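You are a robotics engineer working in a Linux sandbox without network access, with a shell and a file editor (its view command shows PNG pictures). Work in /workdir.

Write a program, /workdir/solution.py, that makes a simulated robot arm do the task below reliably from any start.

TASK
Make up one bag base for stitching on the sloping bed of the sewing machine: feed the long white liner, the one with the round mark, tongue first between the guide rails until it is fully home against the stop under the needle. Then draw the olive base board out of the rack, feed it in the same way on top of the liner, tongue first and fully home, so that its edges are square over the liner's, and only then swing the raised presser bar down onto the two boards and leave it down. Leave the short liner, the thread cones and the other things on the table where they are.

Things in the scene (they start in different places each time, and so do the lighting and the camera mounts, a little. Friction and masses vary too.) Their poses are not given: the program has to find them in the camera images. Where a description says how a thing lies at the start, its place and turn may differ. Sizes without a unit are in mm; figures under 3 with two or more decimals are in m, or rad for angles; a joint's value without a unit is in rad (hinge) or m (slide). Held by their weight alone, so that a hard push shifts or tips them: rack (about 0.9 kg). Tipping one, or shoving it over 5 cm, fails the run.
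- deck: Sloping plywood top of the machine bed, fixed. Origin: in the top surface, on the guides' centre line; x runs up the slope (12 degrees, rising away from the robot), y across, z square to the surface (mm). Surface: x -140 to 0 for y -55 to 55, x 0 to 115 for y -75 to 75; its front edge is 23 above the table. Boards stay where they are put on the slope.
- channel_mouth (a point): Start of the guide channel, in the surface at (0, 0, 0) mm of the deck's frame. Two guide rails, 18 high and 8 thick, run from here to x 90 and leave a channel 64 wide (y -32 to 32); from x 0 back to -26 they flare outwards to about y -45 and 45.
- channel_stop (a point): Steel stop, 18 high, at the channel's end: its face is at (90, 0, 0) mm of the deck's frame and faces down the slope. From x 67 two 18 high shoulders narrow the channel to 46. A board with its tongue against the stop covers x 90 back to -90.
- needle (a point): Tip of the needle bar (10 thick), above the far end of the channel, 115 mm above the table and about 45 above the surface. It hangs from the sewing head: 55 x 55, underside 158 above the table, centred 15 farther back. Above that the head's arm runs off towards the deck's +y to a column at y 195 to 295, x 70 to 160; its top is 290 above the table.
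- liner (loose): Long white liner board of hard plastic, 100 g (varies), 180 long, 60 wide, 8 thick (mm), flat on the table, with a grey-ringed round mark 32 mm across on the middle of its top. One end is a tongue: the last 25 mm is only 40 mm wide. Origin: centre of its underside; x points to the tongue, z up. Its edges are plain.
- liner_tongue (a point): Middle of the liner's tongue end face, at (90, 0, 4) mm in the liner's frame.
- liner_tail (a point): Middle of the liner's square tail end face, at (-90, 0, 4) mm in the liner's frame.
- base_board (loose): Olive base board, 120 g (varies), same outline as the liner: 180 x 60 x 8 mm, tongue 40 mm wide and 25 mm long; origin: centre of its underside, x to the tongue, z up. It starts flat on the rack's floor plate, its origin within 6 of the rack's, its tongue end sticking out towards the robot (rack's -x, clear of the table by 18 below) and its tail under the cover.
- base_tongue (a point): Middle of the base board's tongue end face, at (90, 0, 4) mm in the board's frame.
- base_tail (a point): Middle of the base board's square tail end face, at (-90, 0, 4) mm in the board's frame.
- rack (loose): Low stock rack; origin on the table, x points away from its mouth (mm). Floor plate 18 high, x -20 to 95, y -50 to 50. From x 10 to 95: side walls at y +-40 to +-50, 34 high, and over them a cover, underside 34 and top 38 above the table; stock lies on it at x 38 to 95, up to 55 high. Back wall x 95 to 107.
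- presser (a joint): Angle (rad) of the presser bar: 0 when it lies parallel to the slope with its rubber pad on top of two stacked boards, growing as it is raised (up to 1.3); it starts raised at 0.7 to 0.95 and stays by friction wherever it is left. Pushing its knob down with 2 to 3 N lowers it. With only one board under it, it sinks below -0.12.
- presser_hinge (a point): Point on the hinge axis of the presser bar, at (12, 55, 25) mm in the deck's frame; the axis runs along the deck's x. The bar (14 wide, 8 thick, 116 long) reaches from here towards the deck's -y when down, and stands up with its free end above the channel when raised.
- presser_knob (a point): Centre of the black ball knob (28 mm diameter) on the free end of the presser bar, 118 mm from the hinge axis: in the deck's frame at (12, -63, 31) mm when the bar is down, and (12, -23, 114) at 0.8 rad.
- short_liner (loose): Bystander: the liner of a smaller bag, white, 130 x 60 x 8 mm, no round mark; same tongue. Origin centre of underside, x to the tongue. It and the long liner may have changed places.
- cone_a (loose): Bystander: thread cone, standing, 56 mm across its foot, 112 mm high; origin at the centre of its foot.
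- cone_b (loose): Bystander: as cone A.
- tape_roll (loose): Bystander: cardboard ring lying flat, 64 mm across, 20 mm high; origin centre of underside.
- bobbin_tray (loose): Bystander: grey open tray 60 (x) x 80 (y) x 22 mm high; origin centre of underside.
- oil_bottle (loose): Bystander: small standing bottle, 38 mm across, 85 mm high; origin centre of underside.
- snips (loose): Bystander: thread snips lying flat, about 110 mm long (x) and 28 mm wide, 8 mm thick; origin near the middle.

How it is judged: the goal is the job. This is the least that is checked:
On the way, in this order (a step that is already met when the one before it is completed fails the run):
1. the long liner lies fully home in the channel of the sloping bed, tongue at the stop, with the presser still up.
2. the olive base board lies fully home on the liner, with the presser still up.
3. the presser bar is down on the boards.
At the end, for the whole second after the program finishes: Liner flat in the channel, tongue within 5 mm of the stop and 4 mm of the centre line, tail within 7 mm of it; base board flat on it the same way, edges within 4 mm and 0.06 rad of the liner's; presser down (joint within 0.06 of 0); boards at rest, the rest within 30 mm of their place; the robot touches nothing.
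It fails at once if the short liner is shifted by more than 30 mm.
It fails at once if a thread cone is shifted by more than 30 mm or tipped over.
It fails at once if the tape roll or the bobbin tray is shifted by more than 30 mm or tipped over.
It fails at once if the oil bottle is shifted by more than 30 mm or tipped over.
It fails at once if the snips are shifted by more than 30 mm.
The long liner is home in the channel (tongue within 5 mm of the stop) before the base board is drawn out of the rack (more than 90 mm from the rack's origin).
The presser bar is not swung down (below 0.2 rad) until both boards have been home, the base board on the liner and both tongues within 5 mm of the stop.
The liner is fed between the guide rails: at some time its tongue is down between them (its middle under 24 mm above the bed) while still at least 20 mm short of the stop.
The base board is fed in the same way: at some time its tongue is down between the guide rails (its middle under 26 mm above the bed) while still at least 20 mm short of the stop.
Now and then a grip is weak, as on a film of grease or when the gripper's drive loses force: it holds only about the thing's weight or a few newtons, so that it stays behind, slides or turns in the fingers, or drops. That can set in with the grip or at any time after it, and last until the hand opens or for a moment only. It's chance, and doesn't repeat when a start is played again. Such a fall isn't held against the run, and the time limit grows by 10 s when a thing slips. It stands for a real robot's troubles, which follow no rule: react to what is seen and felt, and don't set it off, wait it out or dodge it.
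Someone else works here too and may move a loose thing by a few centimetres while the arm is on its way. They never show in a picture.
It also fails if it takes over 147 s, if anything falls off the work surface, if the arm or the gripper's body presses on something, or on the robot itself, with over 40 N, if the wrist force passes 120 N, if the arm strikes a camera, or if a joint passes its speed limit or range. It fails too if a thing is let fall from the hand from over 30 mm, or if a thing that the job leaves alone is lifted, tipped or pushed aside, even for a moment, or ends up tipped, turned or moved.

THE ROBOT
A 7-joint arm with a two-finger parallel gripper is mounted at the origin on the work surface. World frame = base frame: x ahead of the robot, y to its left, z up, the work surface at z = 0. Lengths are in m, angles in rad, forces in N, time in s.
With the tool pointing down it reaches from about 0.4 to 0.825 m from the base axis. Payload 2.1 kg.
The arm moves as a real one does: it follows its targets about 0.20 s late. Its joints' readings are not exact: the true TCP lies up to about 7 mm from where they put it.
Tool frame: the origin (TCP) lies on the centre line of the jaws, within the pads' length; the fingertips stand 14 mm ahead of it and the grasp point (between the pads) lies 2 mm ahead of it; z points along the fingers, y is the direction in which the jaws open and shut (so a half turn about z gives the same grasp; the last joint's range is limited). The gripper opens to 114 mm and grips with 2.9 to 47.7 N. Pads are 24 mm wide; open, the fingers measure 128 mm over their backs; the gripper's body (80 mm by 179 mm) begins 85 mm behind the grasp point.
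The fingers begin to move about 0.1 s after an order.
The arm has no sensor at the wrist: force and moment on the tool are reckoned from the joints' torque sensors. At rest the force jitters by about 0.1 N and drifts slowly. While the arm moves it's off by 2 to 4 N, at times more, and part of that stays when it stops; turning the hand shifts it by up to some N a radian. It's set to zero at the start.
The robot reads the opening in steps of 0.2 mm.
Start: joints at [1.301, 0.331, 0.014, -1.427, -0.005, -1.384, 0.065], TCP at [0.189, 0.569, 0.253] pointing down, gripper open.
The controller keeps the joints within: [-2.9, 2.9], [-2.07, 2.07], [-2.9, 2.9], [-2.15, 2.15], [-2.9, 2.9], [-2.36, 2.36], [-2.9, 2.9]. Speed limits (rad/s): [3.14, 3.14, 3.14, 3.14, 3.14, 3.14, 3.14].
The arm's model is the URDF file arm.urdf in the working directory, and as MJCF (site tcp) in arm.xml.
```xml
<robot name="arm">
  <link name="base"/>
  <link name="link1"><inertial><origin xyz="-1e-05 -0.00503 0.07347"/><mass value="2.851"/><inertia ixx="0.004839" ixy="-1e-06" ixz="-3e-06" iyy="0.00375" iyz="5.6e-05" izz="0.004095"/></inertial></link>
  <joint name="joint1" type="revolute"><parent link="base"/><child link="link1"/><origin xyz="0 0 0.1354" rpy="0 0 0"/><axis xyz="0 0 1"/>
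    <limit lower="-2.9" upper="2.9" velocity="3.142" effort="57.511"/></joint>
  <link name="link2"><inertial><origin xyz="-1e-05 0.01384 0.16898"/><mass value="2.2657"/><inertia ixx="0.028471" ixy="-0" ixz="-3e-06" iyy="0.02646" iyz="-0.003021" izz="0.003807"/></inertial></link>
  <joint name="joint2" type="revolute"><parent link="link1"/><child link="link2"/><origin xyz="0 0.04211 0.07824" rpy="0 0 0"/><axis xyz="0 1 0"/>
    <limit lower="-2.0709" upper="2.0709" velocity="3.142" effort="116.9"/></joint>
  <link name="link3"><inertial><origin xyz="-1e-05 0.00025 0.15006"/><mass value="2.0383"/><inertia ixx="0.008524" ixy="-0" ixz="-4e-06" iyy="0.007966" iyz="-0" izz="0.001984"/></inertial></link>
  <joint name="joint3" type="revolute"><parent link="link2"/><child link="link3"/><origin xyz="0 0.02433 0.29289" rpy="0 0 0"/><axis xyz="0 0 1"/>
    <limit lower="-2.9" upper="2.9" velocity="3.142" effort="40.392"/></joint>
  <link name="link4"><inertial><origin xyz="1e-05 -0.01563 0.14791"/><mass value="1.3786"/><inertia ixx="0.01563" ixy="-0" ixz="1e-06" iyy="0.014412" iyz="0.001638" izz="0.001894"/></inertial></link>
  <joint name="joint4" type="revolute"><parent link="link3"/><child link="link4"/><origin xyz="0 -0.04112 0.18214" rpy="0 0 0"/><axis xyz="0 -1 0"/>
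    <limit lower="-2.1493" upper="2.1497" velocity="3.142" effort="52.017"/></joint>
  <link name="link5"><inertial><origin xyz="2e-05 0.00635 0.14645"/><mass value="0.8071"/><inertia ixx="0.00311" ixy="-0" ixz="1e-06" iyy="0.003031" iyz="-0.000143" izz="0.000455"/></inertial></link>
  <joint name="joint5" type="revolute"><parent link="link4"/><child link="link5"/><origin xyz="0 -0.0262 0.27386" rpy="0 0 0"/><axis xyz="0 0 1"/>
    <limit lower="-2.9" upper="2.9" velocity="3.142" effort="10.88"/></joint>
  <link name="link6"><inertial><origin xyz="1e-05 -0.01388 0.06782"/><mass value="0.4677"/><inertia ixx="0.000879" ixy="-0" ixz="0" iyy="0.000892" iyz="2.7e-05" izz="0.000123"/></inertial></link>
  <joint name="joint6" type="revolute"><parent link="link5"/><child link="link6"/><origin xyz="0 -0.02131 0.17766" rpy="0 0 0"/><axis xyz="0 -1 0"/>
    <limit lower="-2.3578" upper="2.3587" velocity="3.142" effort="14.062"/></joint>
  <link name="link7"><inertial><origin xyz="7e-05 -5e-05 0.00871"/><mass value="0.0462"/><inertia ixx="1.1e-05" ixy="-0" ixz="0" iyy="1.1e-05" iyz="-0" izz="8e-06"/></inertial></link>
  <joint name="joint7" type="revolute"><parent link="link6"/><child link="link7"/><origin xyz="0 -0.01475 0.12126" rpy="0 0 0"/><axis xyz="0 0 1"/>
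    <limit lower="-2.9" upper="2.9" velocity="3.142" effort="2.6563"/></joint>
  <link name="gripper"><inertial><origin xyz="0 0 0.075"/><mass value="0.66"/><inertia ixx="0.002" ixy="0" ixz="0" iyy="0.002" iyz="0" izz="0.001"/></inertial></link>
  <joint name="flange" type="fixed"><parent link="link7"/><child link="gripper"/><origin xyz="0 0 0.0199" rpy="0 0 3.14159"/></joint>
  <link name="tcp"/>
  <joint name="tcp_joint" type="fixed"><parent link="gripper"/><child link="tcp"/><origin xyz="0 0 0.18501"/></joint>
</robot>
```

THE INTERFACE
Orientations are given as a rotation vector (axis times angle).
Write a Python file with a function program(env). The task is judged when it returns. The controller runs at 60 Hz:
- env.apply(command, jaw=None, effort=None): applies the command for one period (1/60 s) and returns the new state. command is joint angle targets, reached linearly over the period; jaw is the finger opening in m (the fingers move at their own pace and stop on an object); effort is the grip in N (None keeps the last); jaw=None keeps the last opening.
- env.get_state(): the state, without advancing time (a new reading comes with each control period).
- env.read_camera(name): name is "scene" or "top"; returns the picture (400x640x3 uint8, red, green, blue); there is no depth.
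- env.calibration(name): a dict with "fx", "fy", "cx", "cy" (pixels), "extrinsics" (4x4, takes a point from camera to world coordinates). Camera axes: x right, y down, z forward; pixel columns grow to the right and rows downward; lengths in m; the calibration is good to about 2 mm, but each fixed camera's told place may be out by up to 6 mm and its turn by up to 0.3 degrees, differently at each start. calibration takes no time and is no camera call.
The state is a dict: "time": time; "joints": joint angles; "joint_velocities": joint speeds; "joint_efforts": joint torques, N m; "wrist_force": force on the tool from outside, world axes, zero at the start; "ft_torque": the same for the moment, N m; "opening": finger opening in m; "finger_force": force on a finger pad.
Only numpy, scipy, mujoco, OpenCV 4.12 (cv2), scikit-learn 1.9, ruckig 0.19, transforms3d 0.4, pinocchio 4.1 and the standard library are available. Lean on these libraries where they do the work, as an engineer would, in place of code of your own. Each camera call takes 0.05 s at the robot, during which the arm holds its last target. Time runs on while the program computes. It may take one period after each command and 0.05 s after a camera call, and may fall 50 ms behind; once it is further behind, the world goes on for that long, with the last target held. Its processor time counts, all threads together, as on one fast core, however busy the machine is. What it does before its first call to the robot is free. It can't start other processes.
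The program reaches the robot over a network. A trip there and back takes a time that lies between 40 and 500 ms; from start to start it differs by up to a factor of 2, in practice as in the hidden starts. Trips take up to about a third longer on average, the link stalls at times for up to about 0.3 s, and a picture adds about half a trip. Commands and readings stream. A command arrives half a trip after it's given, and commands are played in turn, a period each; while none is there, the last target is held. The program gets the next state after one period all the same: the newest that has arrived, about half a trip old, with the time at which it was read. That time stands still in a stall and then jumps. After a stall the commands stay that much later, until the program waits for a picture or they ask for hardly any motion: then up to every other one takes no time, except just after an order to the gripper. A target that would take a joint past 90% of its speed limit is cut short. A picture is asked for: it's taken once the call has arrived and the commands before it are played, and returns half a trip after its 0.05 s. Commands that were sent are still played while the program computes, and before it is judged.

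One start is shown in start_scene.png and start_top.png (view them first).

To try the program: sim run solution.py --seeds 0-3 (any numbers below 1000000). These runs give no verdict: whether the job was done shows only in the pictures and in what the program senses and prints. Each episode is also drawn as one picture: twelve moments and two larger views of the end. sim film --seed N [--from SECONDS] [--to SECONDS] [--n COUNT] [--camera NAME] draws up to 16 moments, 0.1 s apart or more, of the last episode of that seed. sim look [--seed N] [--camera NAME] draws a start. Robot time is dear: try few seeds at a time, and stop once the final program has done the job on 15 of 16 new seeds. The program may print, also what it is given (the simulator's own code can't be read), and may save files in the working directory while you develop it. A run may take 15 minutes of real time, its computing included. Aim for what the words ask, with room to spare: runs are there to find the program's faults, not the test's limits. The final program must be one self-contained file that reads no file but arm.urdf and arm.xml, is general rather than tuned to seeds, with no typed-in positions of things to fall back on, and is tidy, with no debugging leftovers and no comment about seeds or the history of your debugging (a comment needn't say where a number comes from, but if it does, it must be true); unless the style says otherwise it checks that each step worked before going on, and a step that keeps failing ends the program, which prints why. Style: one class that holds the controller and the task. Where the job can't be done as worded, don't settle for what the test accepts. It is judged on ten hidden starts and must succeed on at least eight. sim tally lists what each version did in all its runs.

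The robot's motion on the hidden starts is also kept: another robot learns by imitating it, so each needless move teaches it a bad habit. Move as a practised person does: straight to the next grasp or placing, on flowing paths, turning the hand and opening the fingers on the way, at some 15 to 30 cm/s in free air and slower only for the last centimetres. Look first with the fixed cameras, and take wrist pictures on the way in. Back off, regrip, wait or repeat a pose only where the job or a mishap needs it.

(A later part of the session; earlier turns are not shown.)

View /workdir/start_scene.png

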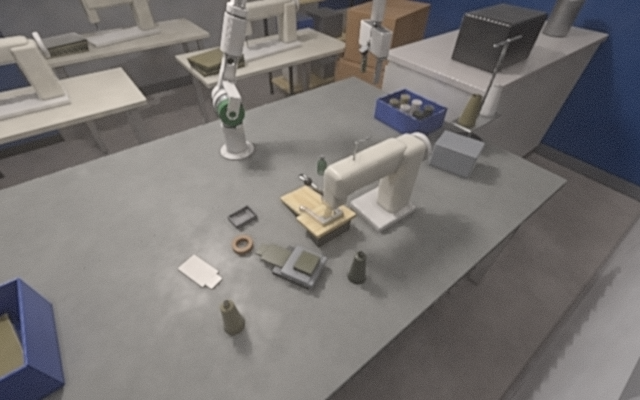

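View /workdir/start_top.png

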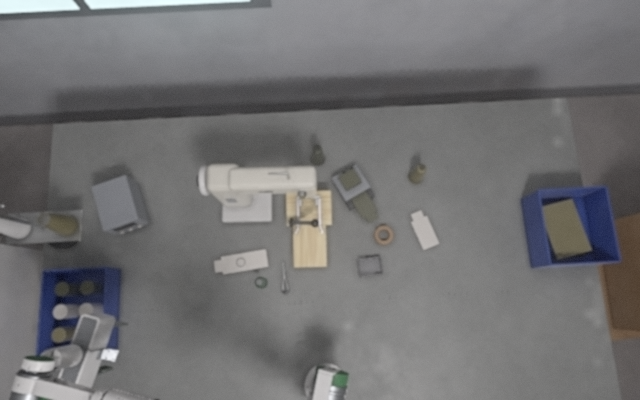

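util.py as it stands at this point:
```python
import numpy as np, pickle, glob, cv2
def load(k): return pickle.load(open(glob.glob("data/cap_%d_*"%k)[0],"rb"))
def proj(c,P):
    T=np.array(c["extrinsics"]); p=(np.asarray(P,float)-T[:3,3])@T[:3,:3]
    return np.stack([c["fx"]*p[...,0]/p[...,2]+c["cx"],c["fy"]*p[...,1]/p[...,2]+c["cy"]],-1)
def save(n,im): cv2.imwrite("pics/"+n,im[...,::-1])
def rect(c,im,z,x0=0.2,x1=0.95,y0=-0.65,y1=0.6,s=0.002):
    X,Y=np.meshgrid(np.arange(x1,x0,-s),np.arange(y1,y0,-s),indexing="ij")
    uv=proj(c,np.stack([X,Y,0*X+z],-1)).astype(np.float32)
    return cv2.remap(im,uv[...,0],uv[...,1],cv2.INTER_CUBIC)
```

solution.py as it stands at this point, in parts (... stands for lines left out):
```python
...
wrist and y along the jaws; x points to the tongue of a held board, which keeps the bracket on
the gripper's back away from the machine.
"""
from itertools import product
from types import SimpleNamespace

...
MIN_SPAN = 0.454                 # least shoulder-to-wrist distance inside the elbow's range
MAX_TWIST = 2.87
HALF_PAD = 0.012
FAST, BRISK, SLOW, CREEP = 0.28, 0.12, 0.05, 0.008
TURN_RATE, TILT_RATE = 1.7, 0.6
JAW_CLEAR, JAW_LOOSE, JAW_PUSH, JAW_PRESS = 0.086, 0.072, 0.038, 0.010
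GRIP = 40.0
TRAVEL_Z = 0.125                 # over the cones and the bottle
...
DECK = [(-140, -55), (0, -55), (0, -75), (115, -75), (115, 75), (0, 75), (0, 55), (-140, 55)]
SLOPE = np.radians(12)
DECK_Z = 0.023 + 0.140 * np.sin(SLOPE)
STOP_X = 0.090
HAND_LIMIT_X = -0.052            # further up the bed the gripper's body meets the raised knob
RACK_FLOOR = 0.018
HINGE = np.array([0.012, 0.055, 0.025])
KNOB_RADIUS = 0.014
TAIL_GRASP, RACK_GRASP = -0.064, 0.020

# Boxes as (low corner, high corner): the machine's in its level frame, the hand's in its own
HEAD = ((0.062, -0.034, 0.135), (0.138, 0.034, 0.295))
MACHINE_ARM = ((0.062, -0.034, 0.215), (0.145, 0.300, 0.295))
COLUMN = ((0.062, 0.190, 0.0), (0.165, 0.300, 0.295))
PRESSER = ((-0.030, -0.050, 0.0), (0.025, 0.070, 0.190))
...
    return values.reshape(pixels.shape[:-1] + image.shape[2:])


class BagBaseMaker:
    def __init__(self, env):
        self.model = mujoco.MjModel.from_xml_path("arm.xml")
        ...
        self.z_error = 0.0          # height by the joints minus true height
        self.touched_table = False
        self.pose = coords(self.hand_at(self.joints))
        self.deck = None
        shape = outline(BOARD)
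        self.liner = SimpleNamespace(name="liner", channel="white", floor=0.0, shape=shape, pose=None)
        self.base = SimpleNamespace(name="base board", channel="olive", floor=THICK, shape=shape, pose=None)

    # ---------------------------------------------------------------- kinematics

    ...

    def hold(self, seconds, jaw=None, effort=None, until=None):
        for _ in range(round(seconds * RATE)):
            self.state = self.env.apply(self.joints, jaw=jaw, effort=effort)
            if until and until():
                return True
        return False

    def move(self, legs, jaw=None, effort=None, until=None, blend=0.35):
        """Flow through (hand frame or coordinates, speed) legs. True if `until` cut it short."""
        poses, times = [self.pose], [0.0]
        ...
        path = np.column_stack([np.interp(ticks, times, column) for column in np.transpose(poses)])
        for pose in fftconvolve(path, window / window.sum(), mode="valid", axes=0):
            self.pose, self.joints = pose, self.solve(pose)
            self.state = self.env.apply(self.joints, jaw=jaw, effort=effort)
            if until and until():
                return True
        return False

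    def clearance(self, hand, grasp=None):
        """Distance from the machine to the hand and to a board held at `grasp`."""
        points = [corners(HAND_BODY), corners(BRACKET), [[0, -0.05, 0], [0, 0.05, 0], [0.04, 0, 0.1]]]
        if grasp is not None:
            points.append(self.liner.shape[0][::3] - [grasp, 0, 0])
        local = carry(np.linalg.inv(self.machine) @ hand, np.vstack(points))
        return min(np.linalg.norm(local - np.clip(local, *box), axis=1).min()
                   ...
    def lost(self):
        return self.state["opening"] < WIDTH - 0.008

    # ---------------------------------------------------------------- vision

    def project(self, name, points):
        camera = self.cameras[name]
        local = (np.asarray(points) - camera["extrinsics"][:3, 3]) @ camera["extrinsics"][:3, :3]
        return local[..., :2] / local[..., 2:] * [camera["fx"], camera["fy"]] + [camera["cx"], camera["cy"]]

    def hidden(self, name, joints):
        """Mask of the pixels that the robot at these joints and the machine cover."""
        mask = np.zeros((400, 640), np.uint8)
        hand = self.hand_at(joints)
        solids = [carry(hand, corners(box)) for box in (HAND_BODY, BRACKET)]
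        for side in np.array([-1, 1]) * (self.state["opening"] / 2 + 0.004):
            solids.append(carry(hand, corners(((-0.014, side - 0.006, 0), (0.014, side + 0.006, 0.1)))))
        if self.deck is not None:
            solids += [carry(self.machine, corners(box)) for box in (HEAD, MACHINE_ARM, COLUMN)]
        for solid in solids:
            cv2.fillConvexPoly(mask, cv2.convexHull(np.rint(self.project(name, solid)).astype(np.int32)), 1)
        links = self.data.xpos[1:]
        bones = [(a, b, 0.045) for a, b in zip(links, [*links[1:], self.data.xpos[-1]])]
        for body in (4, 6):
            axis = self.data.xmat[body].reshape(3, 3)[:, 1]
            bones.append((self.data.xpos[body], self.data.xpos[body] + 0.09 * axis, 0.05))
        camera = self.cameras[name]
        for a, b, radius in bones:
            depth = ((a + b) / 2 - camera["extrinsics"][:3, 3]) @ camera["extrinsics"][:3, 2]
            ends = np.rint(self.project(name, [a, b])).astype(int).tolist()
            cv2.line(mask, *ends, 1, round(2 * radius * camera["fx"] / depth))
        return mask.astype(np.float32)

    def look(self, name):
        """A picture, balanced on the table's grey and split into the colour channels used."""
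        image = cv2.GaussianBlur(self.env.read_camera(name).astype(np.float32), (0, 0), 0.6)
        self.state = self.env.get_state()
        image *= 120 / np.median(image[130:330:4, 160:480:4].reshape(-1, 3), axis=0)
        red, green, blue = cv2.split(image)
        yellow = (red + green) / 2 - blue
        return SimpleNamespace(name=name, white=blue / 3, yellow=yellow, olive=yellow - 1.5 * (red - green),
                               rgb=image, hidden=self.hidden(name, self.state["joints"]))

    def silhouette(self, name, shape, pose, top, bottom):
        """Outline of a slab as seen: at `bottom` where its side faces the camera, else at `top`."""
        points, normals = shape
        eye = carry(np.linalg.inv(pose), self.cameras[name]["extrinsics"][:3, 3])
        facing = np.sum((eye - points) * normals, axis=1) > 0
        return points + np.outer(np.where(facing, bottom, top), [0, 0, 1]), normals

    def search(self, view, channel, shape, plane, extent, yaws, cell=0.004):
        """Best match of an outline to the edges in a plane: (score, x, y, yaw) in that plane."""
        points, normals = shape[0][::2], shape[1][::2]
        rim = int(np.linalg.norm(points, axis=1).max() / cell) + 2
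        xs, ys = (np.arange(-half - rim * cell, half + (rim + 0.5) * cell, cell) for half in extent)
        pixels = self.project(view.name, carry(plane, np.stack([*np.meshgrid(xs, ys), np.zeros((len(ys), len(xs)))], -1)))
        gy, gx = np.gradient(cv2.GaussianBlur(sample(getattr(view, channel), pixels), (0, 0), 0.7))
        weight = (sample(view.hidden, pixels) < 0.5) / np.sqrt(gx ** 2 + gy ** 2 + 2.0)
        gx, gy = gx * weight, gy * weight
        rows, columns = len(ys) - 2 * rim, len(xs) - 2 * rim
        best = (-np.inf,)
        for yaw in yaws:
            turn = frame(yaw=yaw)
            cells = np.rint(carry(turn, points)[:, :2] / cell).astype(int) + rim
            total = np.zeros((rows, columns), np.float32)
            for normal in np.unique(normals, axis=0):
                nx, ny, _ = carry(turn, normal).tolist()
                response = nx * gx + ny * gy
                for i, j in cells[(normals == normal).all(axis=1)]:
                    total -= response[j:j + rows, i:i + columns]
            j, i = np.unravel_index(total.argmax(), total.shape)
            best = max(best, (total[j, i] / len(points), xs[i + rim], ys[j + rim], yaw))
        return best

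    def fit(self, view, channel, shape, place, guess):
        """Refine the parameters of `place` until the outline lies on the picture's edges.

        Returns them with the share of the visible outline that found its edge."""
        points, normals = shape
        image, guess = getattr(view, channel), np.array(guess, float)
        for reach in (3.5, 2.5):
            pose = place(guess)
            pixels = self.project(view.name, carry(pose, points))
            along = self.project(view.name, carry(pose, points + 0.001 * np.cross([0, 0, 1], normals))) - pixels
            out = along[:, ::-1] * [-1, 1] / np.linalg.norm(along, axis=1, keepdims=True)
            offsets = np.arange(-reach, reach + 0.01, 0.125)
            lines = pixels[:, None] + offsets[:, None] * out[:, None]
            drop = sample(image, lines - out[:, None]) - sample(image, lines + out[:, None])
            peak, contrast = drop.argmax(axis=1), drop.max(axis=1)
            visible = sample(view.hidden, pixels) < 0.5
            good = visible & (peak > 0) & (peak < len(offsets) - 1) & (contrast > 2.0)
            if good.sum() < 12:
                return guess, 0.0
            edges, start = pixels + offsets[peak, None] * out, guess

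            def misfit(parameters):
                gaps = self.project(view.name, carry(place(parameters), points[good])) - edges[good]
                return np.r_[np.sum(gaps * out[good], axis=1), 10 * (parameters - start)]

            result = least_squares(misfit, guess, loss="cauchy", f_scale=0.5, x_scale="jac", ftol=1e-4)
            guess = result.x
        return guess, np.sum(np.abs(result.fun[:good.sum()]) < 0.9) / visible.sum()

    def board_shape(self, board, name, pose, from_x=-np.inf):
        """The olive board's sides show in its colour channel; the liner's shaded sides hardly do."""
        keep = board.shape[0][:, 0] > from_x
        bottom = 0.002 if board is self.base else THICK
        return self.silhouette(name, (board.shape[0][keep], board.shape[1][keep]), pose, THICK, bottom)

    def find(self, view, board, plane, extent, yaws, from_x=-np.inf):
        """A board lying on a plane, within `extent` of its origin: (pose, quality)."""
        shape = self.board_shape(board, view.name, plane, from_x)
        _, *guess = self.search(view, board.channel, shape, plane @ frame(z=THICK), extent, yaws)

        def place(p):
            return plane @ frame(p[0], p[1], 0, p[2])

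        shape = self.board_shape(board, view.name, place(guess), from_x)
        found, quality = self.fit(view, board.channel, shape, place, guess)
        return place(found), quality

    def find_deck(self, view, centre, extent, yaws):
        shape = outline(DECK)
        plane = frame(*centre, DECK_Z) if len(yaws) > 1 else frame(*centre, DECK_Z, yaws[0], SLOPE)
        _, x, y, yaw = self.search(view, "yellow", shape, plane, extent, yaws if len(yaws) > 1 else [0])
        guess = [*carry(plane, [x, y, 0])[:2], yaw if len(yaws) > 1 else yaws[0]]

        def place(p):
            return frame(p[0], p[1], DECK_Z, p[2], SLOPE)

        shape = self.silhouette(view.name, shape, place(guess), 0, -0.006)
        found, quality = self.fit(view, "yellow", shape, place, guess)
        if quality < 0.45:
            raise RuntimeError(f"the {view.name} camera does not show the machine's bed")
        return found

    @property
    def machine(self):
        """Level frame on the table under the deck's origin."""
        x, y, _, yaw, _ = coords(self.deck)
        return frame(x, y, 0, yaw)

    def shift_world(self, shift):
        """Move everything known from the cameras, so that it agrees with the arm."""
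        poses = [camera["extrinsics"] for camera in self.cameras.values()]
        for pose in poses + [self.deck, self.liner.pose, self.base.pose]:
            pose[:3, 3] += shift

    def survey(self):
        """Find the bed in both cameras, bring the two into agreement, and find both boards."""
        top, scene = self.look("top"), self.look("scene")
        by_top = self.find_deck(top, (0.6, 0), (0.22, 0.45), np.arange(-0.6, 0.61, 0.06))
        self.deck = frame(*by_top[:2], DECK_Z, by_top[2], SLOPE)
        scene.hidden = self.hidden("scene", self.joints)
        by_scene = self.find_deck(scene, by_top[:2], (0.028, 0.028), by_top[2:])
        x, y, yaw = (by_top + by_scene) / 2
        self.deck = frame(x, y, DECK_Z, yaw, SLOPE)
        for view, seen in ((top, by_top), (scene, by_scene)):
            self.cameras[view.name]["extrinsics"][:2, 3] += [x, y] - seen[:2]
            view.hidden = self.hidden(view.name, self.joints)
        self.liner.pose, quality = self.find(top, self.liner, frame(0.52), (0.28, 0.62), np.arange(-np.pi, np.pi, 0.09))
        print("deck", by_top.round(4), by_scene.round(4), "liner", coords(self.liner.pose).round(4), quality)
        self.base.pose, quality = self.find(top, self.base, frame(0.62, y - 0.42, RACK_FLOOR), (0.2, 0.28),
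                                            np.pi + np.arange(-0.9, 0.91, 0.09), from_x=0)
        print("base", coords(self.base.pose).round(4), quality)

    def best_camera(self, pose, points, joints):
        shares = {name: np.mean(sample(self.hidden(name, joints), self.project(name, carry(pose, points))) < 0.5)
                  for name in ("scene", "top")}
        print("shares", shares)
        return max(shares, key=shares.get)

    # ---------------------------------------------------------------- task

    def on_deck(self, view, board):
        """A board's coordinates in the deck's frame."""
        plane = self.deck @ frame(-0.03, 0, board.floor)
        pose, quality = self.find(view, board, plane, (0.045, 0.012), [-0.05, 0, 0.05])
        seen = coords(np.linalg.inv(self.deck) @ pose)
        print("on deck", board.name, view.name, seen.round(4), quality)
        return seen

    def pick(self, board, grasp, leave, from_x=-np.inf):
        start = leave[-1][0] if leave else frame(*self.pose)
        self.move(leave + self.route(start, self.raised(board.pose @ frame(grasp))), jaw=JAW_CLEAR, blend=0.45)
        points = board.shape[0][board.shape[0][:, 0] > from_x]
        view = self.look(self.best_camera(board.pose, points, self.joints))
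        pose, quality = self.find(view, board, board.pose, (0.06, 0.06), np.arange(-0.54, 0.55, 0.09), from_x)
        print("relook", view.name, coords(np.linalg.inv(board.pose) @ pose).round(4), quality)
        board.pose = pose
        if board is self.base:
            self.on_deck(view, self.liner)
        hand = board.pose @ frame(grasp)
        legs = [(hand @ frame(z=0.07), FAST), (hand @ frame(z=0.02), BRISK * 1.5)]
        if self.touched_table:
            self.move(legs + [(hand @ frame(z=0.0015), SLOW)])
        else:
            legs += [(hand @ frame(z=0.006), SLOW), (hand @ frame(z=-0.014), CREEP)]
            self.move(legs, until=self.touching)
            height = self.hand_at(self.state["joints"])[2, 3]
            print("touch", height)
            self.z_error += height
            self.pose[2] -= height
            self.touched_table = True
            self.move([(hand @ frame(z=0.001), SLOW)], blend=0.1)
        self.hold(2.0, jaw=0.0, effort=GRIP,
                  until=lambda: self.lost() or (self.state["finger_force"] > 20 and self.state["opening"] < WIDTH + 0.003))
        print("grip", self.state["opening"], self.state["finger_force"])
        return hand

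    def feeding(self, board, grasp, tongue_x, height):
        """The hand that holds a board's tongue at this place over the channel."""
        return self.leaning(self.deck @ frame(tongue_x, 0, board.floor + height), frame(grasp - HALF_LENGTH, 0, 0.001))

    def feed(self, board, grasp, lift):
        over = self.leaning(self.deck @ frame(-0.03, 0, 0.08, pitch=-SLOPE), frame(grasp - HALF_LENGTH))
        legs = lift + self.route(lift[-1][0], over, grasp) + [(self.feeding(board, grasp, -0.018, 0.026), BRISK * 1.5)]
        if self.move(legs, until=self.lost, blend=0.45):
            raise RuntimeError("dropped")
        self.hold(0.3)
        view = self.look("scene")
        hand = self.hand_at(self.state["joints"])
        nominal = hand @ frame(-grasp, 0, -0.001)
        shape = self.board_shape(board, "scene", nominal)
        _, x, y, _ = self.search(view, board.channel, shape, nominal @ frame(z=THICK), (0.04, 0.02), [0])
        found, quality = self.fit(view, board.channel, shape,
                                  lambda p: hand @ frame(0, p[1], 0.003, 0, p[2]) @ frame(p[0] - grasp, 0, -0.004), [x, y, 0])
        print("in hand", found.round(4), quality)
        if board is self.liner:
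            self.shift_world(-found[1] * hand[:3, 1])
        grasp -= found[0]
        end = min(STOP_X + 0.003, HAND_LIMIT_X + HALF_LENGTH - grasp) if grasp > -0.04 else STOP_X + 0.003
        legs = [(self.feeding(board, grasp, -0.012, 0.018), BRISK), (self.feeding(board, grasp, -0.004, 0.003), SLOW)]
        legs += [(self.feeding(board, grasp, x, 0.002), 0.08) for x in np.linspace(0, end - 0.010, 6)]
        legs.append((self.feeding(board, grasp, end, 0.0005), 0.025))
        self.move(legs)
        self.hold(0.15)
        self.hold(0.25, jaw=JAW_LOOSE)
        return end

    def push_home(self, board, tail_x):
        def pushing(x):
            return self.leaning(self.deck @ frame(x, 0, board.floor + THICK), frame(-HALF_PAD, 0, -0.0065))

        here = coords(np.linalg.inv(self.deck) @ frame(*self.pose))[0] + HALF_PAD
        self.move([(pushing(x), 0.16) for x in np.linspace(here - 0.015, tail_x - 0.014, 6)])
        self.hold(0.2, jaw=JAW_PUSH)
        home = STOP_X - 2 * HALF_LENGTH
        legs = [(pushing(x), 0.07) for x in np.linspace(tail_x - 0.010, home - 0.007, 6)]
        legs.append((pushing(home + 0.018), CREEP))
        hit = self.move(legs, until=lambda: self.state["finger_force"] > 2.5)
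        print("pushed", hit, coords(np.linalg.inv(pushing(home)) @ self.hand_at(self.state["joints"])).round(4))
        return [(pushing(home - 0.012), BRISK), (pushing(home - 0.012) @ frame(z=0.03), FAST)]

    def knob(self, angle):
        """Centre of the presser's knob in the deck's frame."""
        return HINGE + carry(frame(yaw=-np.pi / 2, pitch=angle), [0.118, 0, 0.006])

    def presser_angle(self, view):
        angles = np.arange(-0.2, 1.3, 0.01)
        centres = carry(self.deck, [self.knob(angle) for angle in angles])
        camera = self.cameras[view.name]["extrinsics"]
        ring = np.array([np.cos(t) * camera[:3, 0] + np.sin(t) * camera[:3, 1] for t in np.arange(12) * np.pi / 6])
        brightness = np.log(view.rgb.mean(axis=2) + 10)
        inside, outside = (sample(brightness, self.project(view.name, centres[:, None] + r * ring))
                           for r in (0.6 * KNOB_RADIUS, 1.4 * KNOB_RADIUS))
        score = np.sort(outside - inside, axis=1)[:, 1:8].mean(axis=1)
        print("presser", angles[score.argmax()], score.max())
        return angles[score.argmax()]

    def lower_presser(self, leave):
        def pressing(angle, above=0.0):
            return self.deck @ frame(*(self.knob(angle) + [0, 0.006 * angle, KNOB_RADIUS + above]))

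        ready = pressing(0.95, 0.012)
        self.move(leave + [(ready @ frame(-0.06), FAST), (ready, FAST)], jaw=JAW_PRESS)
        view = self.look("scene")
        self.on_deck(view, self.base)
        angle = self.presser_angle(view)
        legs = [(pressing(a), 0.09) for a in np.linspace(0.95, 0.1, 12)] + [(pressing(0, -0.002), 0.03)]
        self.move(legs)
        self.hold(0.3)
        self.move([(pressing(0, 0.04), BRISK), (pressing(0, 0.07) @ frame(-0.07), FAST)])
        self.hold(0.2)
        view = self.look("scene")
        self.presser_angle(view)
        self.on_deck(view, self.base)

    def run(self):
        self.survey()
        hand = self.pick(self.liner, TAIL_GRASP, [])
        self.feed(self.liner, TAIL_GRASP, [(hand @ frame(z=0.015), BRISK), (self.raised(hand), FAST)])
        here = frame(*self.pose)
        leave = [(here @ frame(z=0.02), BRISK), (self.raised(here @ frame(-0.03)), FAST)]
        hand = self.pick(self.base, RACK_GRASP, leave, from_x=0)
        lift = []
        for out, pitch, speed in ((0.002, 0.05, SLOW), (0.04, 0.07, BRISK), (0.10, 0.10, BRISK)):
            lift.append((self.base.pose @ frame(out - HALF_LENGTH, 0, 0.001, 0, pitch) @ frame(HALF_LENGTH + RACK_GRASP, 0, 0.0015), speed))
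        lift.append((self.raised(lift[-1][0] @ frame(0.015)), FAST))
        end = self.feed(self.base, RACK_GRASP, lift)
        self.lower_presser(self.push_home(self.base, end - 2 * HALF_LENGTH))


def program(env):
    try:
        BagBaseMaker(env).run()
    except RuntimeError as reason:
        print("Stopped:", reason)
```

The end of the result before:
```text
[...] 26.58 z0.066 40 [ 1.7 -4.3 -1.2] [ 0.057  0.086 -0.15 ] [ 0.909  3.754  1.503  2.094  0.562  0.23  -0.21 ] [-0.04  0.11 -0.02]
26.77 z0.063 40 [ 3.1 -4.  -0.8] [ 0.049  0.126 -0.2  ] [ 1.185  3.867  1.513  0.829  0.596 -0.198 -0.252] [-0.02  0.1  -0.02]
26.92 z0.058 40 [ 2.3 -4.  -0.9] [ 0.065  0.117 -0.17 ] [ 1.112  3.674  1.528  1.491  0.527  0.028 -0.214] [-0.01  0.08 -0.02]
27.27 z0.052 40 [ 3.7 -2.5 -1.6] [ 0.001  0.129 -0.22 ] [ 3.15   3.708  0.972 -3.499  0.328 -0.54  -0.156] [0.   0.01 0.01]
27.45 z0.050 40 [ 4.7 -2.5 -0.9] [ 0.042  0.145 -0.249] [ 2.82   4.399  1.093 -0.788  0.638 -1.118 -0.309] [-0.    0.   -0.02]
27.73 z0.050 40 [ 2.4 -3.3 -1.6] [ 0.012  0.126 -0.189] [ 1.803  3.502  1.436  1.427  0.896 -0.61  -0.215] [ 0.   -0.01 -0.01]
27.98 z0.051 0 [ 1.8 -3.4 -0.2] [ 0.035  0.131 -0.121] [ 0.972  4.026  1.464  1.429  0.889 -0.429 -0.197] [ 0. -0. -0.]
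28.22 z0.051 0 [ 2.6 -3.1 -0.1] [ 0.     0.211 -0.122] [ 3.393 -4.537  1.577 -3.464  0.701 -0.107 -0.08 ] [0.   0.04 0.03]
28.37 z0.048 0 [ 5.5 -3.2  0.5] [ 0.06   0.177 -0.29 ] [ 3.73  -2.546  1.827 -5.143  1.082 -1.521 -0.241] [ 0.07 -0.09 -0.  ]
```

```bash
cd /workdir; python3 - <<'E'
s=open("solution.py").read()
head=s[:s.index("    # ---------------------------------------------------------------- vision")]
head=head.replace("from itertools import product","from collections import deque\nfrom itertools import product")
head=head.replace("FAST, BRISK, SLOW, CREEP = 0.28, 0.12, 0.05, 0.008","FAST, BRISK, FEED, SLOW, CREEP, TOUCH = 0.28, 0.16, 0.08, 0.05, 0.013, 0.008")
head=head.replace("0.086, 0.072, 0.038, 0.010","0.088, 0.076, 0.040, 0.010")
head=head.replace("""STOP_X = 0.090
HAND_LIMIT_X = -0.052            # further up the bed the gripper's body meets the raised knob""","""STOP_X = 0.090
HOME_TAIL_X = STOP_X - 2 * HALF_LENGTH
HAND_LIMIT_X = -0.048            # further up the bed the gripper's body nears the raised knob""")
head=head.replace("-0.064, 0.020","-0.064, 0.016")
head=head.replace("""HEAD = ((0.062, -0.034, 0.135), (0.138, 0.034, 0.295))
MACHINE_ARM = ((0.062, -0.034, 0.215), (0.145, 0.300, 0.295))""","""HEAD = ((0.068, -0.030, 0.155), (0.132, 0.030, 0.290))
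MACHINE_ARM = ((0.068, -0.030, 0.215), (0.140, 0.300, 0.290))""")
head=head.replace("""        self.deck = None
        shape = outline(BOARD)
        self.liner = SimpleNamespace(name="liner", channel="white", floor=0.0, shape=shape, pose=None)
        self.base = SimpleNamespace(name="base board", channel="olive", floor=THICK, shape=shape, pose=None)
""","""        self.trail = deque(maxlen=round(0.9 * RATE))    # the latest commanded positions
        self.lookout = frame(*self.pose)                # from here the arm hides nothing
        self.exit = []                                  # legs that take the hand clear, still to run
        self.edge = outline(BOARD)
        self.deck = self.free_spot = None
        self.liner = SimpleNamespace(name="liner", channel="white", floor=0.0, pose=None, racked=False)
        self.base = SimpleNamespace(name="base board", channel="olive", floor=THICK, pose=None, racked=True)
""")
head=head.replace("self.liner.shape[0]","self.edge[0]")
head=head.replace("""            self.state = self.env.apply(self.joints, jaw=jaw, effort=effort)
            if until and until():
                return True
        return False

    def move""","""            self.trail.append(self.pose[:3])
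            self.state = self.env.apply(self.joints, jaw=jaw, effort=effort)
            if until and until():
                return True
        return False

    def move""")
head=head.replace("""            self.state = self.env.apply(self.joints, jaw=jaw, effort=effort)
            if until and until():
                return True
        return False

    def clearance""","""            if self.hold(1 / RATE, jaw, effort, until):
                return True
        return False

    def clearance""")
body='''    # ---------------------------------------------------------------- vision

    def project(self, name, points):
        camera = self.cameras[name]
        local = (np.asarray(points) - camera["extrinsics"][:3, 3]) @ camera["extrinsics"][:3, :3]
        return local[..., :2] / local[..., 2:] * [camera["fx"], camera["fy"]] + [camera["cx"], camera["cy"]]

    def hidden(self, name, joints):
        """Mask of the pixels covered by the robot at these joints, the machine and the raised presser."""
        mask = np.zeros((400, 640), np.uint8)
        hand = self.hand_at(joints)
        solids = [carry(hand, corners(box)) for box in (HAND_BODY, BRACKET)]
        for side in np.array([-1, 1]) * (self.state["opening"] / 2 + 0.004):
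            solids.append(carry(hand, corners(((-0.015, side - 0.007, 0), (0.015, side + 0.007, 0.1)))))
        if self.deck is not None:
            solids += [carry(self.machine, corners(box)) for box in (HEAD, MACHINE_ARM, COLUMN)]
            joint_ends = np.array([HINGE, self.knob(0.7), self.knob(0.95)])
            solids.append(carry(self.deck, np.vstack([joint_ends + 0.011 * c for c in corners(((-1,) * 3, (1,) * 3))])))
        for solid in solids:
            cv2.fillConvexPoly(mask, cv2.convexHull(np.rint(self.project(name, solid)).astype(np.int32)), 1)
        links = self.data.xpos[1:]
        bones = [(a, b, 0.045) for a, b in zip(links, [*links[1:], links[-1]])]
        for body in (4, 6):
            axis = self.data.xmat[body].reshape(3, 3)[:, 1]
            bones.append((self.data.xpos[body], self.data.xpos[body] + 0.09 * axis, 0.05))
        camera = self.cameras[name]
        for a, b, radius in bones:
            depth = ((a + b) / 2 - camera["extrinsics"][:3, 3]) @ camera["extrinsics"][:3, 2]
            ends = np.rint(self.project(name, [a, b])).astype(int).tolist()
            cv2.line(mask, *ends, 1, round(2 * radius * camera["fx"] / depth))
        return mask.astype(np.float32)

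    def look(self, name):
        """A picture, balanced on the table's grey and split into the colour channels used."""
        image = cv2.GaussianBlur(self.env.read_camera(name).astype(np.float32), (0, 0), 0.6)
        self.state = self.env.get_state()
        image *= 120 / np.median(image[130:330:4, 160:480:4].reshape(-1, 3), axis=0)
        red, green, blue = cv2.split(image)
        yellow = (red + green) / 2 - blue
        olive = cv2.GaussianBlur(2 * yellow - 2.6 * (red - green), (0, 0), 0.9)
        return SimpleNamespace(name=name, white=blue / 3, yellow=yellow, olive=olive, grey=image.mean(axis=2),
                               hidden=self.hidden(name, self.state["joints"]))

    def visible_share(self, name, points, joints):
        return np.mean(sample(self.hidden(name, joints), self.project(name, points)) < 0.5)

    def silhouette(self, name, shape, pose, top, bottom):
        """Outline of a slab as seen: at `bottom` where its side faces the camera, else at `top`."""
        points, normals = shape
        eye = carry(np.linalg.inv(pose), self.cameras[name]["extrinsics"][:3, 3])
        facing = np.sum((eye - points) * normals, axis=1) > 0
        return points + np.outer(np.where(facing, bottom, top), [0, 0, 1]), normals

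    def search(self, view, channel, shape, plane, extent, yaws, cell=0.004):
        """Best match of an outline to the edges in a plane: (score, x, y, yaw) in that plane."""
        points, normals = shape[0][::2], shape[1][::2]
        rim = int(np.linalg.norm(points, axis=1).max() / cell) + 2
        xs, ys = (cell * np.arange(-round(half / cell) - rim, round(half / cell) + rim + 1) for half in extent)
        grid = np.stack([*np.meshgrid(xs, ys), np.zeros((len(ys), len(xs)))], axis=-1)
        pixels = self.project(view.name, carry(plane, grid))
        gy, gx = np.gradient(cv2.GaussianBlur(sample(getattr(view, channel), pixels), (0, 0), 0.7))
        weight = (sample(view.hidden, pixels) < 0.5) / np.sqrt(gx ** 2 + gy ** 2 + 4.0)
        gx, gy = gx * weight, gy * weight
        rows, columns = len(ys) - 2 * rim, len(xs) - 2 * rim
        sides = [(normal, (normals == normal).all(axis=1)) for normal in np.unique(normals, axis=0)]
        best = (-np.inf,)
        for yaw in yaws:
            turn = frame(yaw=yaw)
            cells = np.rint(carry(turn, points)[:, :2] / cell).astype(int) + rim
            total = np.zeros((rows, columns), np.float32)
            for normal, side in sides:
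                nx, ny, _ = carry(turn, normal).tolist()
                response = nx * gx + ny * gy
                for i, j in cells[side]:
                    total -= response[j:j + rows, i:i + columns]
            j, i = np.unravel_index(total.argmax(), total.shape)
            best = max(best, (total[j, i] / len(points), xs[i + rim], ys[j + rim], yaw))
        return best

    def fit(self, view, channel, shape, place, guess):
        """Refine the parameters of `place` until the outline lies on the picture's edges.

        Returns them with the share of the visible outline that found its edge."""
        points, normals = shape
        image, guess = getattr(view, channel), np.array(guess, float)
        for reach in (3.0, 2.5):
            pose = place(guess)
            pixels = self.project(view.name, carry(pose, points))
            along = self.project(view.name, carry(pose, points + 0.001 * np.cross([0, 0, 1], normals))) - pixels
            out = along[:, ::-1] * [-1, 1] / np.linalg.norm(along, axis=1, keepdims=True)
            offsets = np.arange(-reach, reach + 0.01, 0.125)
            lines = pixels[:, None] + offsets[:, None] * out[:, None]
            drop = sample(image, lines - out[:, None]) - sample(image, lines + out[:, None])
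            peak, contrast = drop.argmax(axis=1), drop.max(axis=1)
            visible = sample(view.hidden, pixels) < 0.5
            good = visible & (peak > 0) & (peak < len(offsets) - 1) & (contrast > 2.0)
            if good.sum() < 8:
                return guess, 0.0
            edges, start = pixels + offsets[peak, None] * out, guess

            def misfit(parameters):
                gaps = self.project(view.name, carry(place(parameters), points[good])) - edges[good]
                return np.r_[np.sum(gaps * out[good], axis=1), 50 * (parameters - start)[:2]]

            result = least_squares(misfit, guess, loss="soft_l1", f_scale=0.7, x_scale="jac", ftol=1e-4)
            guess = result.x
        return guess, np.sum(np.abs(result.fun[:good.sum()]) < 1.2) / visible.sum()

    def find(self, view, board, plane, extent, yaws=None, part=(-1, 1)):
        """A board lying in a plane, within `extent` of its origin: (pose, quality).

        Only the outline with x in `part` counts. Without `yaws` the board lies along the plane's x."""
        keep = (self.edge[0][:, 0] > part[0]) & (self.edge[0][:, 0] < part[1])
        shape = self.edge[0][keep], self.edge[1][keep]
        # The olive board's sides show in its colour channel; the liner's shaded sides hardly do.
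        bottom = 0.002 if board is self.base else THICK
        _, *guess = self.search(view, board.channel, shape, plane @ frame(z=(THICK + bottom) / 2), extent,
                                [0] if yaws is None else yaws)

        def place(p):
            return plane @ frame(p[0], p[1], 0, *p[2:])

        shape = self.silhouette(view.name, shape, place(guess), THICK, bottom)
        found, quality = self.fit(view, board.channel, shape, place, guess[:2] if yaws is None else guess)
        print("   find", board.name, view.name, found.round(4), round(quality, 2))
        return place(found), quality

    def find_deck(self, view, plane, extent, yaws):
        """The x, y and yaw of the plywood bed, by its yellow outline."""
        points, normals = outline(DECK)
        shape = points + 0.001 * normals, normals
        _, x, y, yaw = self.search(view, "yellow", shape, plane, extent, yaws)
        guess = coords(plane @ frame(x, y, 0, yaw))[[0, 1, 3]]

        def place(p):
            return frame(p[0], p[1], DECK_Z, p[2], SLOPE)

        found, quality = self.fit(view, "yellow", self.silhouette(view.name, shape, place(guess), 0, -0.010),
                                  place, guess)
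        if quality < 0.5:
            raise RuntimeError(f"the {view.name} camera does not show the machine's bed")
        return found

    @property
    def machine(self):
        """Level frame on the table under the deck's origin."""
        x, y, _, yaw, _ = coords(self.deck)
        return frame(x, y, 0, yaw)

    def shift_world(self, forward=0.0, left=0.0):
        """Move everything known from the cameras, so that it agrees with the arm."""
        shift = self.machine[:3, :2] @ [forward, left]
        for pose in [camera["extrinsics"] for camera in self.cameras.values()] + [self.deck, self.base.pose]:
            pose[:3, 3] += shift

    def survey(self):
        """Find the bed in both cameras, bring the two into agreement, and find both boards."""
        top, scene = self.look("top"), self.look("scene")
        by_top = self.find_deck(top, frame(0.6, 0, DECK_Z), (0.22, 0.45), np.arange(-0.6, 0.61, 0.06))
        self.deck = frame(*by_top[:2], DECK_Z, by_top[2], SLOPE)
        scene.hidden = self.hidden("scene", self.joints)
        by_scene = self.find_deck(scene, self.deck @ frame(z=-0.005), (0.032, 0.032), [0])
        print("deck", by_top.round(4), (by_scene - by_top).round(4))
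        x, y, _ = (by_top + by_scene) / 2
        self.deck = frame(x, y, DECK_Z, 0.75 * by_top[2] + 0.25 * by_scene[2], SLOPE)
        for view, seen in ((top, by_top), (scene, by_scene)):
            self.cameras[view.name]["extrinsics"][:2, 3] += [x, y] - seen[:2]
            view.hidden = self.hidden(view.name, self.joints)
        self.liner.pose, quality = self.find(top, self.liner, TABLE, TABLE_EXTENT, ANY_YAW)
        if quality < 0.8:
            raise RuntimeError("the long liner is not to be seen")
        self.base.pose, quality = self.find(top, self.base, TABLE @ frame(z=RACK_FLOOR), TABLE_EXTENT,
                                            np.pi + np.arange(-0.9, 0.91, 0.09), OUT_OF_RACK)
        if quality < 0.55:
            raise RuntimeError("the base board is not to be seen")
        self.free_spot = self.liner.pose.copy()

    def tail_on_deck(self, view, board):
        """How far up the bed a board's tail lies, or None if it is not in line with the channel."""
        plane = self.deck @ frame(-0.024, 0, board.floor)
        pose, quality = self.find(view, board, plane, (0.036, 0.008), part=(-1, -0.03))
        return carry(np.linalg.inv(self.deck) @ pose, [-HALF_LENGTH, 0, 0])[0] if quality > 0.5 else None

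    def knob(self, angle):
        """Centre of the presser's knob in the deck's frame."""
        return HINGE + carry(frame(yaw=-np.pi / 2, pitch=angle), [0.118, 0, 0.006])

    def presser_angle(self, view):
        """The angle along the knob's arc at which a dark ball shows best."""
        angles = np.arange(-0.2, 1.3, 0.01)
        centres = carry(self.deck, [self.knob(angle) for angle in angles])
        camera = self.cameras[view.name]["extrinsics"]
        ring = np.array([np.cos(t) * camera[:3, 0] + np.sin(t) * camera[:3, 1] for t in np.arange(12) * np.pi / 6])
        inside, outside = (np.log(sample(view.grey, self.project(view.name, centres[:, None] + r * ring)) + 20)
                           for r in (0.6 * KNOB_RADIUS, 1.4 * KNOB_RADIUS))
        score = np.sort(outside - inside, axis=1)[:, 1:8].mean(axis=1)
        print("   presser", angles[score.argmax()].round(2), score.max())
        return angles[score.argmax()]

    # ---------------------------------------------------------------- task

    def travel(self, goal, jaw=None):
        """Leave wherever the hand is and go, empty, to a raised hand frame."""
        legs, self.exit = self.exit, []
        self.move(legs + self.route(legs[-1][0] if legs else frame(*self.pose), goal), jaw=jaw, blend=0.45)

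    def plan_exit(self):
        here = frame(*self.pose)
        self.exit = [(here @ frame(z=0.025), BRISK), (self.raised(here @ frame(-0.015, 0, 0.05)), FAST)]

    def approach(self, board, grasp):
        """Go over a board and look at it again, since it may have been moved. Returns the view."""
        self.travel(self.raised(board.pose @ frame(grasp)), jaw=JAW_CLEAR)
        part = OUT_OF_RACK if board.racked else (-1, 1)
        points = carry(board.pose, self.edge[0][self.edge[0][:, 0] > part[0]])
        view = self.look(max(("scene", "top"), key=lambda name: self.visible_share(name, points, self.joints)))
        pose, quality = self.find(view, board, board.pose, (0.06, 0.06), np.arange(-0.54, 0.55, 0.09), part)
        board.pose = pose
        return view

    def grip(self, board, grasp):
        """Come down around a board and close on it. The first time, feel for the table's height."""
        hand = board.pose @ frame(grasp)
        legs = [(hand @ frame(z=0.07), FAST), (hand @ frame(z=0.02), BRISK)]
        if self.touched_table:
            self.move(legs + [(hand @ frame(z=0.0015), SLOW)])
        else:
            self.move(legs + [(hand @ frame(z=0.006), SLOW), (hand @ frame(z=-0.014), TOUCH)], until=self.touching)
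            height = self.hand_at(self.state["joints"])[2, 3]
            print("touch", height)
            self.z_error += height
            self.pose = self.pose - [0, 0, height, 0, 0]
            self.touched_table = True
            self.move([(hand @ frame(z=0.001), SLOW)], blend=0.1)
        self.hold(2.0, jaw=0.0, effort=GRIP,
                  until=lambda: self.lost() or (self.state["finger_force"] > 20 and self.state["opening"] < WIDTH + 0.003))

    def feeding(self, board, grasp, tongue_x, height):
        """The hand that holds a board's tongue at this place over the channel."""
        return self.leaning(self.deck @ frame(tongue_x, 0, board.floor + height), frame(grasp - HALF_LENGTH, 0, 0.001))

    def bring(self, board, grasp):
        """Lift the gripped board and hold it before the channel's mouth. Returns where it is held."""
        hand = frame(*self.pose)
        if board.racked:    # tongue up as far as the cover allows, to pass over things in front of the rack
            legs = [(hand @ frame(out - HALF_LENGTH - grasp, 0, 0.001, 0, pitch) @ frame(HALF_LENGTH + grasp), speed)
                    for out, pitch, speed in ((0.002, 0.05, SLOW), (0.04, 0.07, BRISK), (0.10, 0.10, BRISK))]
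            legs.append((self.raised(legs[-1][0] @ frame(0.015)), FAST))
        else:
            legs = [(hand @ frame(z=0.015), BRISK), (self.raised(hand), FAST)]
        over = self.leaning(self.deck @ frame(-0.035, 0, 0.08, pitch=-SLOPE), frame(grasp - HALF_LENGTH))
        legs += self.route(legs[-1][0], over, grasp) + [(self.feeding(board, grasp, -0.024, 0.028), BRISK)]
        if self.move(legs, until=self.lost, blend=0.45):
            raise RuntimeError("dropped")
        self.hold(0.3)
        view = self.look("scene")
        expected = self.hand_at(self.state["joints"]) @ frame(-grasp, 0, -0.001)
        pose, quality = self.find(view, board, expected, (0.032, 0.02))
        ahead, left = (np.linalg.inv(expected) @ pose)[:2, 3]
        if board is self.liner:
            self.shift_world(left=-left)
            return grasp - ahead
        # The board has made a half turn, so an error of the cameras shows twice: in the grasp and here.
        error = np.clip(ahead / 2, -0.01, 0.01)
        self.shift_world(forward=-error)
        return grasp - ahead + error

    def feed(self, board, grasp):
        """Slide the held board between the rails as far as the hand may go. Returns where its tail is."""
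        reaches_stop = STOP_X + grasp - HALF_LENGTH < HAND_LIMIT_X
        end = STOP_X - 0.008 if reaches_stop else HAND_LIMIT_X + HALF_LENGTH - grasp
        legs = [(self.feeding(board, grasp, -0.016, 0.018), BRISK), (self.feeding(board, grasp, -0.008, 0.003), FEED)]
        legs += [(self.feeding(board, grasp, x, 0.002), FEED) for x in np.linspace(0, end, 6)]
        if reaches_stop:
            uphill, rest = self.deck[:3, 0], self.state["wrist_force"]

            def blocked():
                behind = uphill @ (self.trail[0] - self.hand_at(self.state["joints"])[:3, 3])
                return behind > 0.001 and uphill @ (rest - self.state["wrist_force"]) > 3.5

            self.move(legs + [(self.feeding(board, grasp, STOP_X + 0.024, 0.001), CREEP)], until=blocked)
            ahead, left = (np.linalg.inv(frame(*self.pose)) @ self.hand_at(self.state["joints"]))[:2, 3]
            print("stop", ahead, left, coords(np.linalg.inv(self.deck) @ self.hand_at(self.state["joints"]))[0] + HALF_LENGTH - grasp)
            # A rail that has pushed the hand aside shows where the channel really is.
            left += np.clip(1.5 * left, -0.0015, 0.0015)
            self.deck = self.deck @ frame(0, left)
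            self.move([(frame(*self.pose) @ frame(ahead + 0.001, left), FEED)], blend=0.2)
            self.hold(0.2)
        else:
            self.move(legs + [(self.feeding(board, grasp, end, 0.0), SLOW)])
        self.hold(0.3, jaw=JAW_LOOSE)
        return HOME_TAIL_X if reaches_stop else end - 2 * HALF_LENGTH

    def pushing(self, board, tail_x):
        """The hand whose fingers bear on a board's tail at this place."""
        return self.leaning(self.deck @ frame(tail_x, 0, board.floor + THICK), frame(-HALF_PAD, 0, -0.0065))

    def push_home(self, board, tail_x):
        """Slip behind the board and push it up to the stop with the fingertips."""
        here = carry(np.linalg.inv(self.deck), self.pose[:3])[0] + HALF_PAD
        self.move([(self.pushing(board, x), BRISK) for x in np.linspace(here - 0.015, tail_x - 0.016, 6)])
        self.hold(0.2, jaw=JAW_PUSH)
        legs = [(self.pushing(board, x), FEED) for x in np.linspace(tail_x - 0.010, HOME_TAIL_X - 0.007, 6)]
        hit = self.move(legs + [(self.pushing(board, HOME_TAIL_X + 0.024), CREEP)], until=lambda: self.state["finger_force"] > 2.5)
        beyond = (np.linalg.inv(self.pushing(board, HOME_TAIL_X)) @ self.hand_at(self.state["joints"]))[0, 3]
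        print("pushed", hit, beyond)
        self.move([(self.pushing(board, HOME_TAIL_X + beyond - 0.006), FEED)], blend=0.2)
        self.shift_world(forward=beyond)

    def square(self, tail_x):
        self.hold(0.3, jaw=JAW_LOOSE)
        self.move([(self.leaning(self.deck @ frame(tail_x + 0.026, 0, 0.002), frame(-HALF_PAD)), FEED)])
        self.hold(0.6)
        for w in np.arange(0.072, 0.057, -0.00012):
            self.hold(1 / 60, jaw=w, effort=8)
            print("%.1f:%.1f" % (self.state["opening"] * 1000, self.state["finger_force"]), end=" ") if round(w * 1e5) % 60 == 0 else 0
        print()
        self.hold(0.5)
        self.hold(0.4, jaw=JAW_LOOSE)

    def pressing(self, angle, above=0.0):
        """The hand with its fingertips on the knob, shifting as the ball rolls under them."""
        return self.deck @ frame(*(self.knob(angle) + [0, 0.006 * angle, KNOB_RADIUS + above]))

    def lower_presser(self):
        ready = self.pressing(0.95, 0.012)
        self.move([(frame(*self.pose) @ frame(z=0.03), BRISK)])
        self.move([(ready @ frame(-0.06), FAST), (ready, FAST)], jaw=JAW_PRESS)
        view = self.look("scene")
        print("tail", self.tail_on_deck(view, self.base))
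        angle = self.presser_angle(view)
        legs = [(self.pressing(a), 0.10) for a in np.linspace(0.95, 0.1, 12)] + [(self.pressing(0, -0.002), 0.03)]
        self.move(legs)
        self.hold(0.3)
        self.move([(self.pressing(0, 0.04), BRISK), (self.pressing(0, 0.07) @ frame(-0.07), FAST)])
        self.hold(0.2)
        view = self.look("scene")
        self.presser_angle(view)
        print("tail", self.tail_on_deck(view, self.base))

    def run(self):
        self.survey()
        self.approach(self.liner, TAIL_GRASP)
        self.grip(self.liner, TAIL_GRASP)
        self.feed(self.liner, self.bring(self.liner, TAIL_GRASP))
        self.plan_exit()
        view = self.approach(self.base, RACK_GRASP)
        print("tail", self.tail_on_deck(view, self.liner))
        self.grip(self.base, RACK_GRASP)
        self.push_home(self.base, self.feed(self.base, self.bring(self.base, RACK_GRASP)))
        self.square(HOME_TAIL_X)
        self.lower_presser()


def program(env):
    try:
        BagBaseMaker(env).run()
    except RuntimeError as reason:
        print("Stopped:", reason)
'''
head=head.replace('''class BagBaseMaker:''','''TABLE, TABLE_EXTENT = frame(0.54), (0.30, 0.64)     # the part of the table the arm can work on
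ANY_YAW = np.arange(-np.pi, np.pi, 0.09)
OUT_OF_RACK = (0, 1)                                # the length of the base board that the cover leaves free


class BagBaseMaker:''')
open("solution.py","w").write(head+body)
E
cat > off.py <<'E'
from util import *
import solution as S, time, sys
class E:
    def __init__(s,d): s.d=d
    def calibration(s,n): return s.d[n+"_cal"]
    def get_state(s): return s.d["state"]
    def read_camera(s,n): return s.d[n][0]
for k in range(12):
    d=load(k); m=S.BagBaseMaker(E(d)); t=time.process_time(); m.survey(); print(k,time.process_time()-t)
    v=m.look("scene"); m.find(v,m.base,m.base.pose,(.06,.06),np.arange(-.54,.55,.09),S.OUT_OF_RACK)
    if m.liner.pose[1,3]<0: m.find(v,m.liner,m.liner.pose,(.06,.06),np.arange(-.54,.55,.09))
E
python3 off.py
```

```text
deck [ 0.5735  0.0036 -0.1963] [-0.0127  0.0031 -0.0001]
   find liner top [ 0.0295  0.265  -1.546 ] 1.0
   find base board top [ 0.0332 -0.2614  3.0933] 0.91
0 0.2606612799999999
   find base board scene [-0.0006  0.0043 -0.016 ] 0.98
deck [0.5509 0.2353 0.1819] [ 0.0093 -0.0135  0.0089]
   find liner top [-0.0234 -0.2849 -1.8436] 1.0
   find base board top [ 0.0847 -0.1023  3.201 ] 1.0
1 0.25368010100000005
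   find base board scene [ 0.0007 -0.0003 -0.034 ] 0.86
   find liner scene [ 0.  0. -0.] 1.0
deck [ 0.6202  0.1407 -0.1611] [-0.0076  0.0041 -0.0029]
   find liner top [-1.300e-03  3.608e-01  2.559e+00] 1.0
   find base board top [ 0.0328 -0.2526  2.5344] 0.98
2 0.23294789199999988
   find base board scene [-0.0014 -0.001  -0.0357] 0.98
deck [0.5603 0.1928 0.0333] [0.0007 0.0043 0.0086]
   find liner top [-0.0686 -0.4529  1.5514] 1.0
   find base board top [ 0.0139 -0.2781  3.0662] 0.98
3 0.26693846200000015
   find base board scene [-0.0001  0.0002 -0.0335] 0.98
   find liner scene [ 0. -0. -0.] 1.0
deck [ 0.6194  0.216  -0.1701] [-0.0073 -0.0009  0.0114]
   find liner top [-0.0976 -0.2928 -2.9431] 1.0
   find base board top [ 0.0525 -0.12    2.7784] 0.93
4 0.2569696480000001
   find base board scene [-0.0032  0.0011  0.0026] 0.95
   find liner scene [-0.0016  0.0047  0.0039] 1.0
deck [ 0.6163  0.0188 -0.0907] [-0.0006 -0.0014  0.0113]
   find liner top [0.0033 0.3246 3.021 ] 1.0
   find base board top [-0.0073 -0.1864  2.7065] 0.98
5 0.2586643500000001
   find base board scene [-0.0036  0.0027 -0.0448] 0.95
deck [ 0.6349  0.0305 -0.047 ] [0.003  0.0014 0.0184]
   find liner top [ 0.0265  0.2665 -1.5161] 1.0
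   find base board top [ 0.1051 -0.2072  3.106 ] 1.0
6 0.261265179
   find base board scene [ 0.  0. -0.] 0.73
deck [ 0.5728  0.12   -0.1054] [-0.0041  0.0075 -0.0043]
   find liner top [-0.0986 -0.3441 -2.7238] 1.0
   find base board top [ 0.0658 -0.2081  2.9258] 1.0
7 0.28121799400000036
   find base board scene [ 0.0033  0.0032 -0.0165] 0.98
   find liner scene [ 0.004 -0.    -0.005] 1.0
deck [0.5205 0.171  0.1146] [ 0.0078 -0.0036  0.0007]
   find liner top [-0.0785 -0.3836  0.3273] 1.0
   find base board top [ 0.079  -0.2284  3.01  ] 1.0
8 0.20145622400000018
   find base board scene [-0.0012 -0.0073  0.0319] 0.93
   find liner scene [0.0035 0.0064 0.0021] 1.0
deck [0.6129 0.0865 0.1063] [-0.0117  0.0024  0.0068]
   find liner top [-0.0072  0.3062  1.4943] 1.0
   find base board top [-2.4000e-03 -2.7940e-01  2.8019e+00] 1.0
9 0.2673797929999999
   find base board scene [-0.0027  0.0003  0.0021] 0.95
deck [ 0.574   0.0693 -0.139 ] [0.002  0.0056 0.0013]
   find liner top [-0.1537 -0.4171  1.8833] 1.0
   find base board top [ 0.0591 -0.2     3.2873] 0.98
10 0.2633976030000005
   find base board scene [-0.0022  0.0004  0.027 ] 0.98
   find liner scene [-0.0038 -0.0006 -0.0018] 1.0
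deck [ 0.559   0.182  -0.1866] [ 0.0012 -0.0069  0.024 ]
   find liner top [ 0.0231 -0.3936 -2.017 ] 1.0
   find base board top [ 0.0813 -0.0859  2.8842] 0.89
11 0.2537158049999997
   find base board scene [-0.002  -0.0042  0.0315] 1.0
   find liner scene [-0.0047  0.0016 -0.0021] 1.0
```

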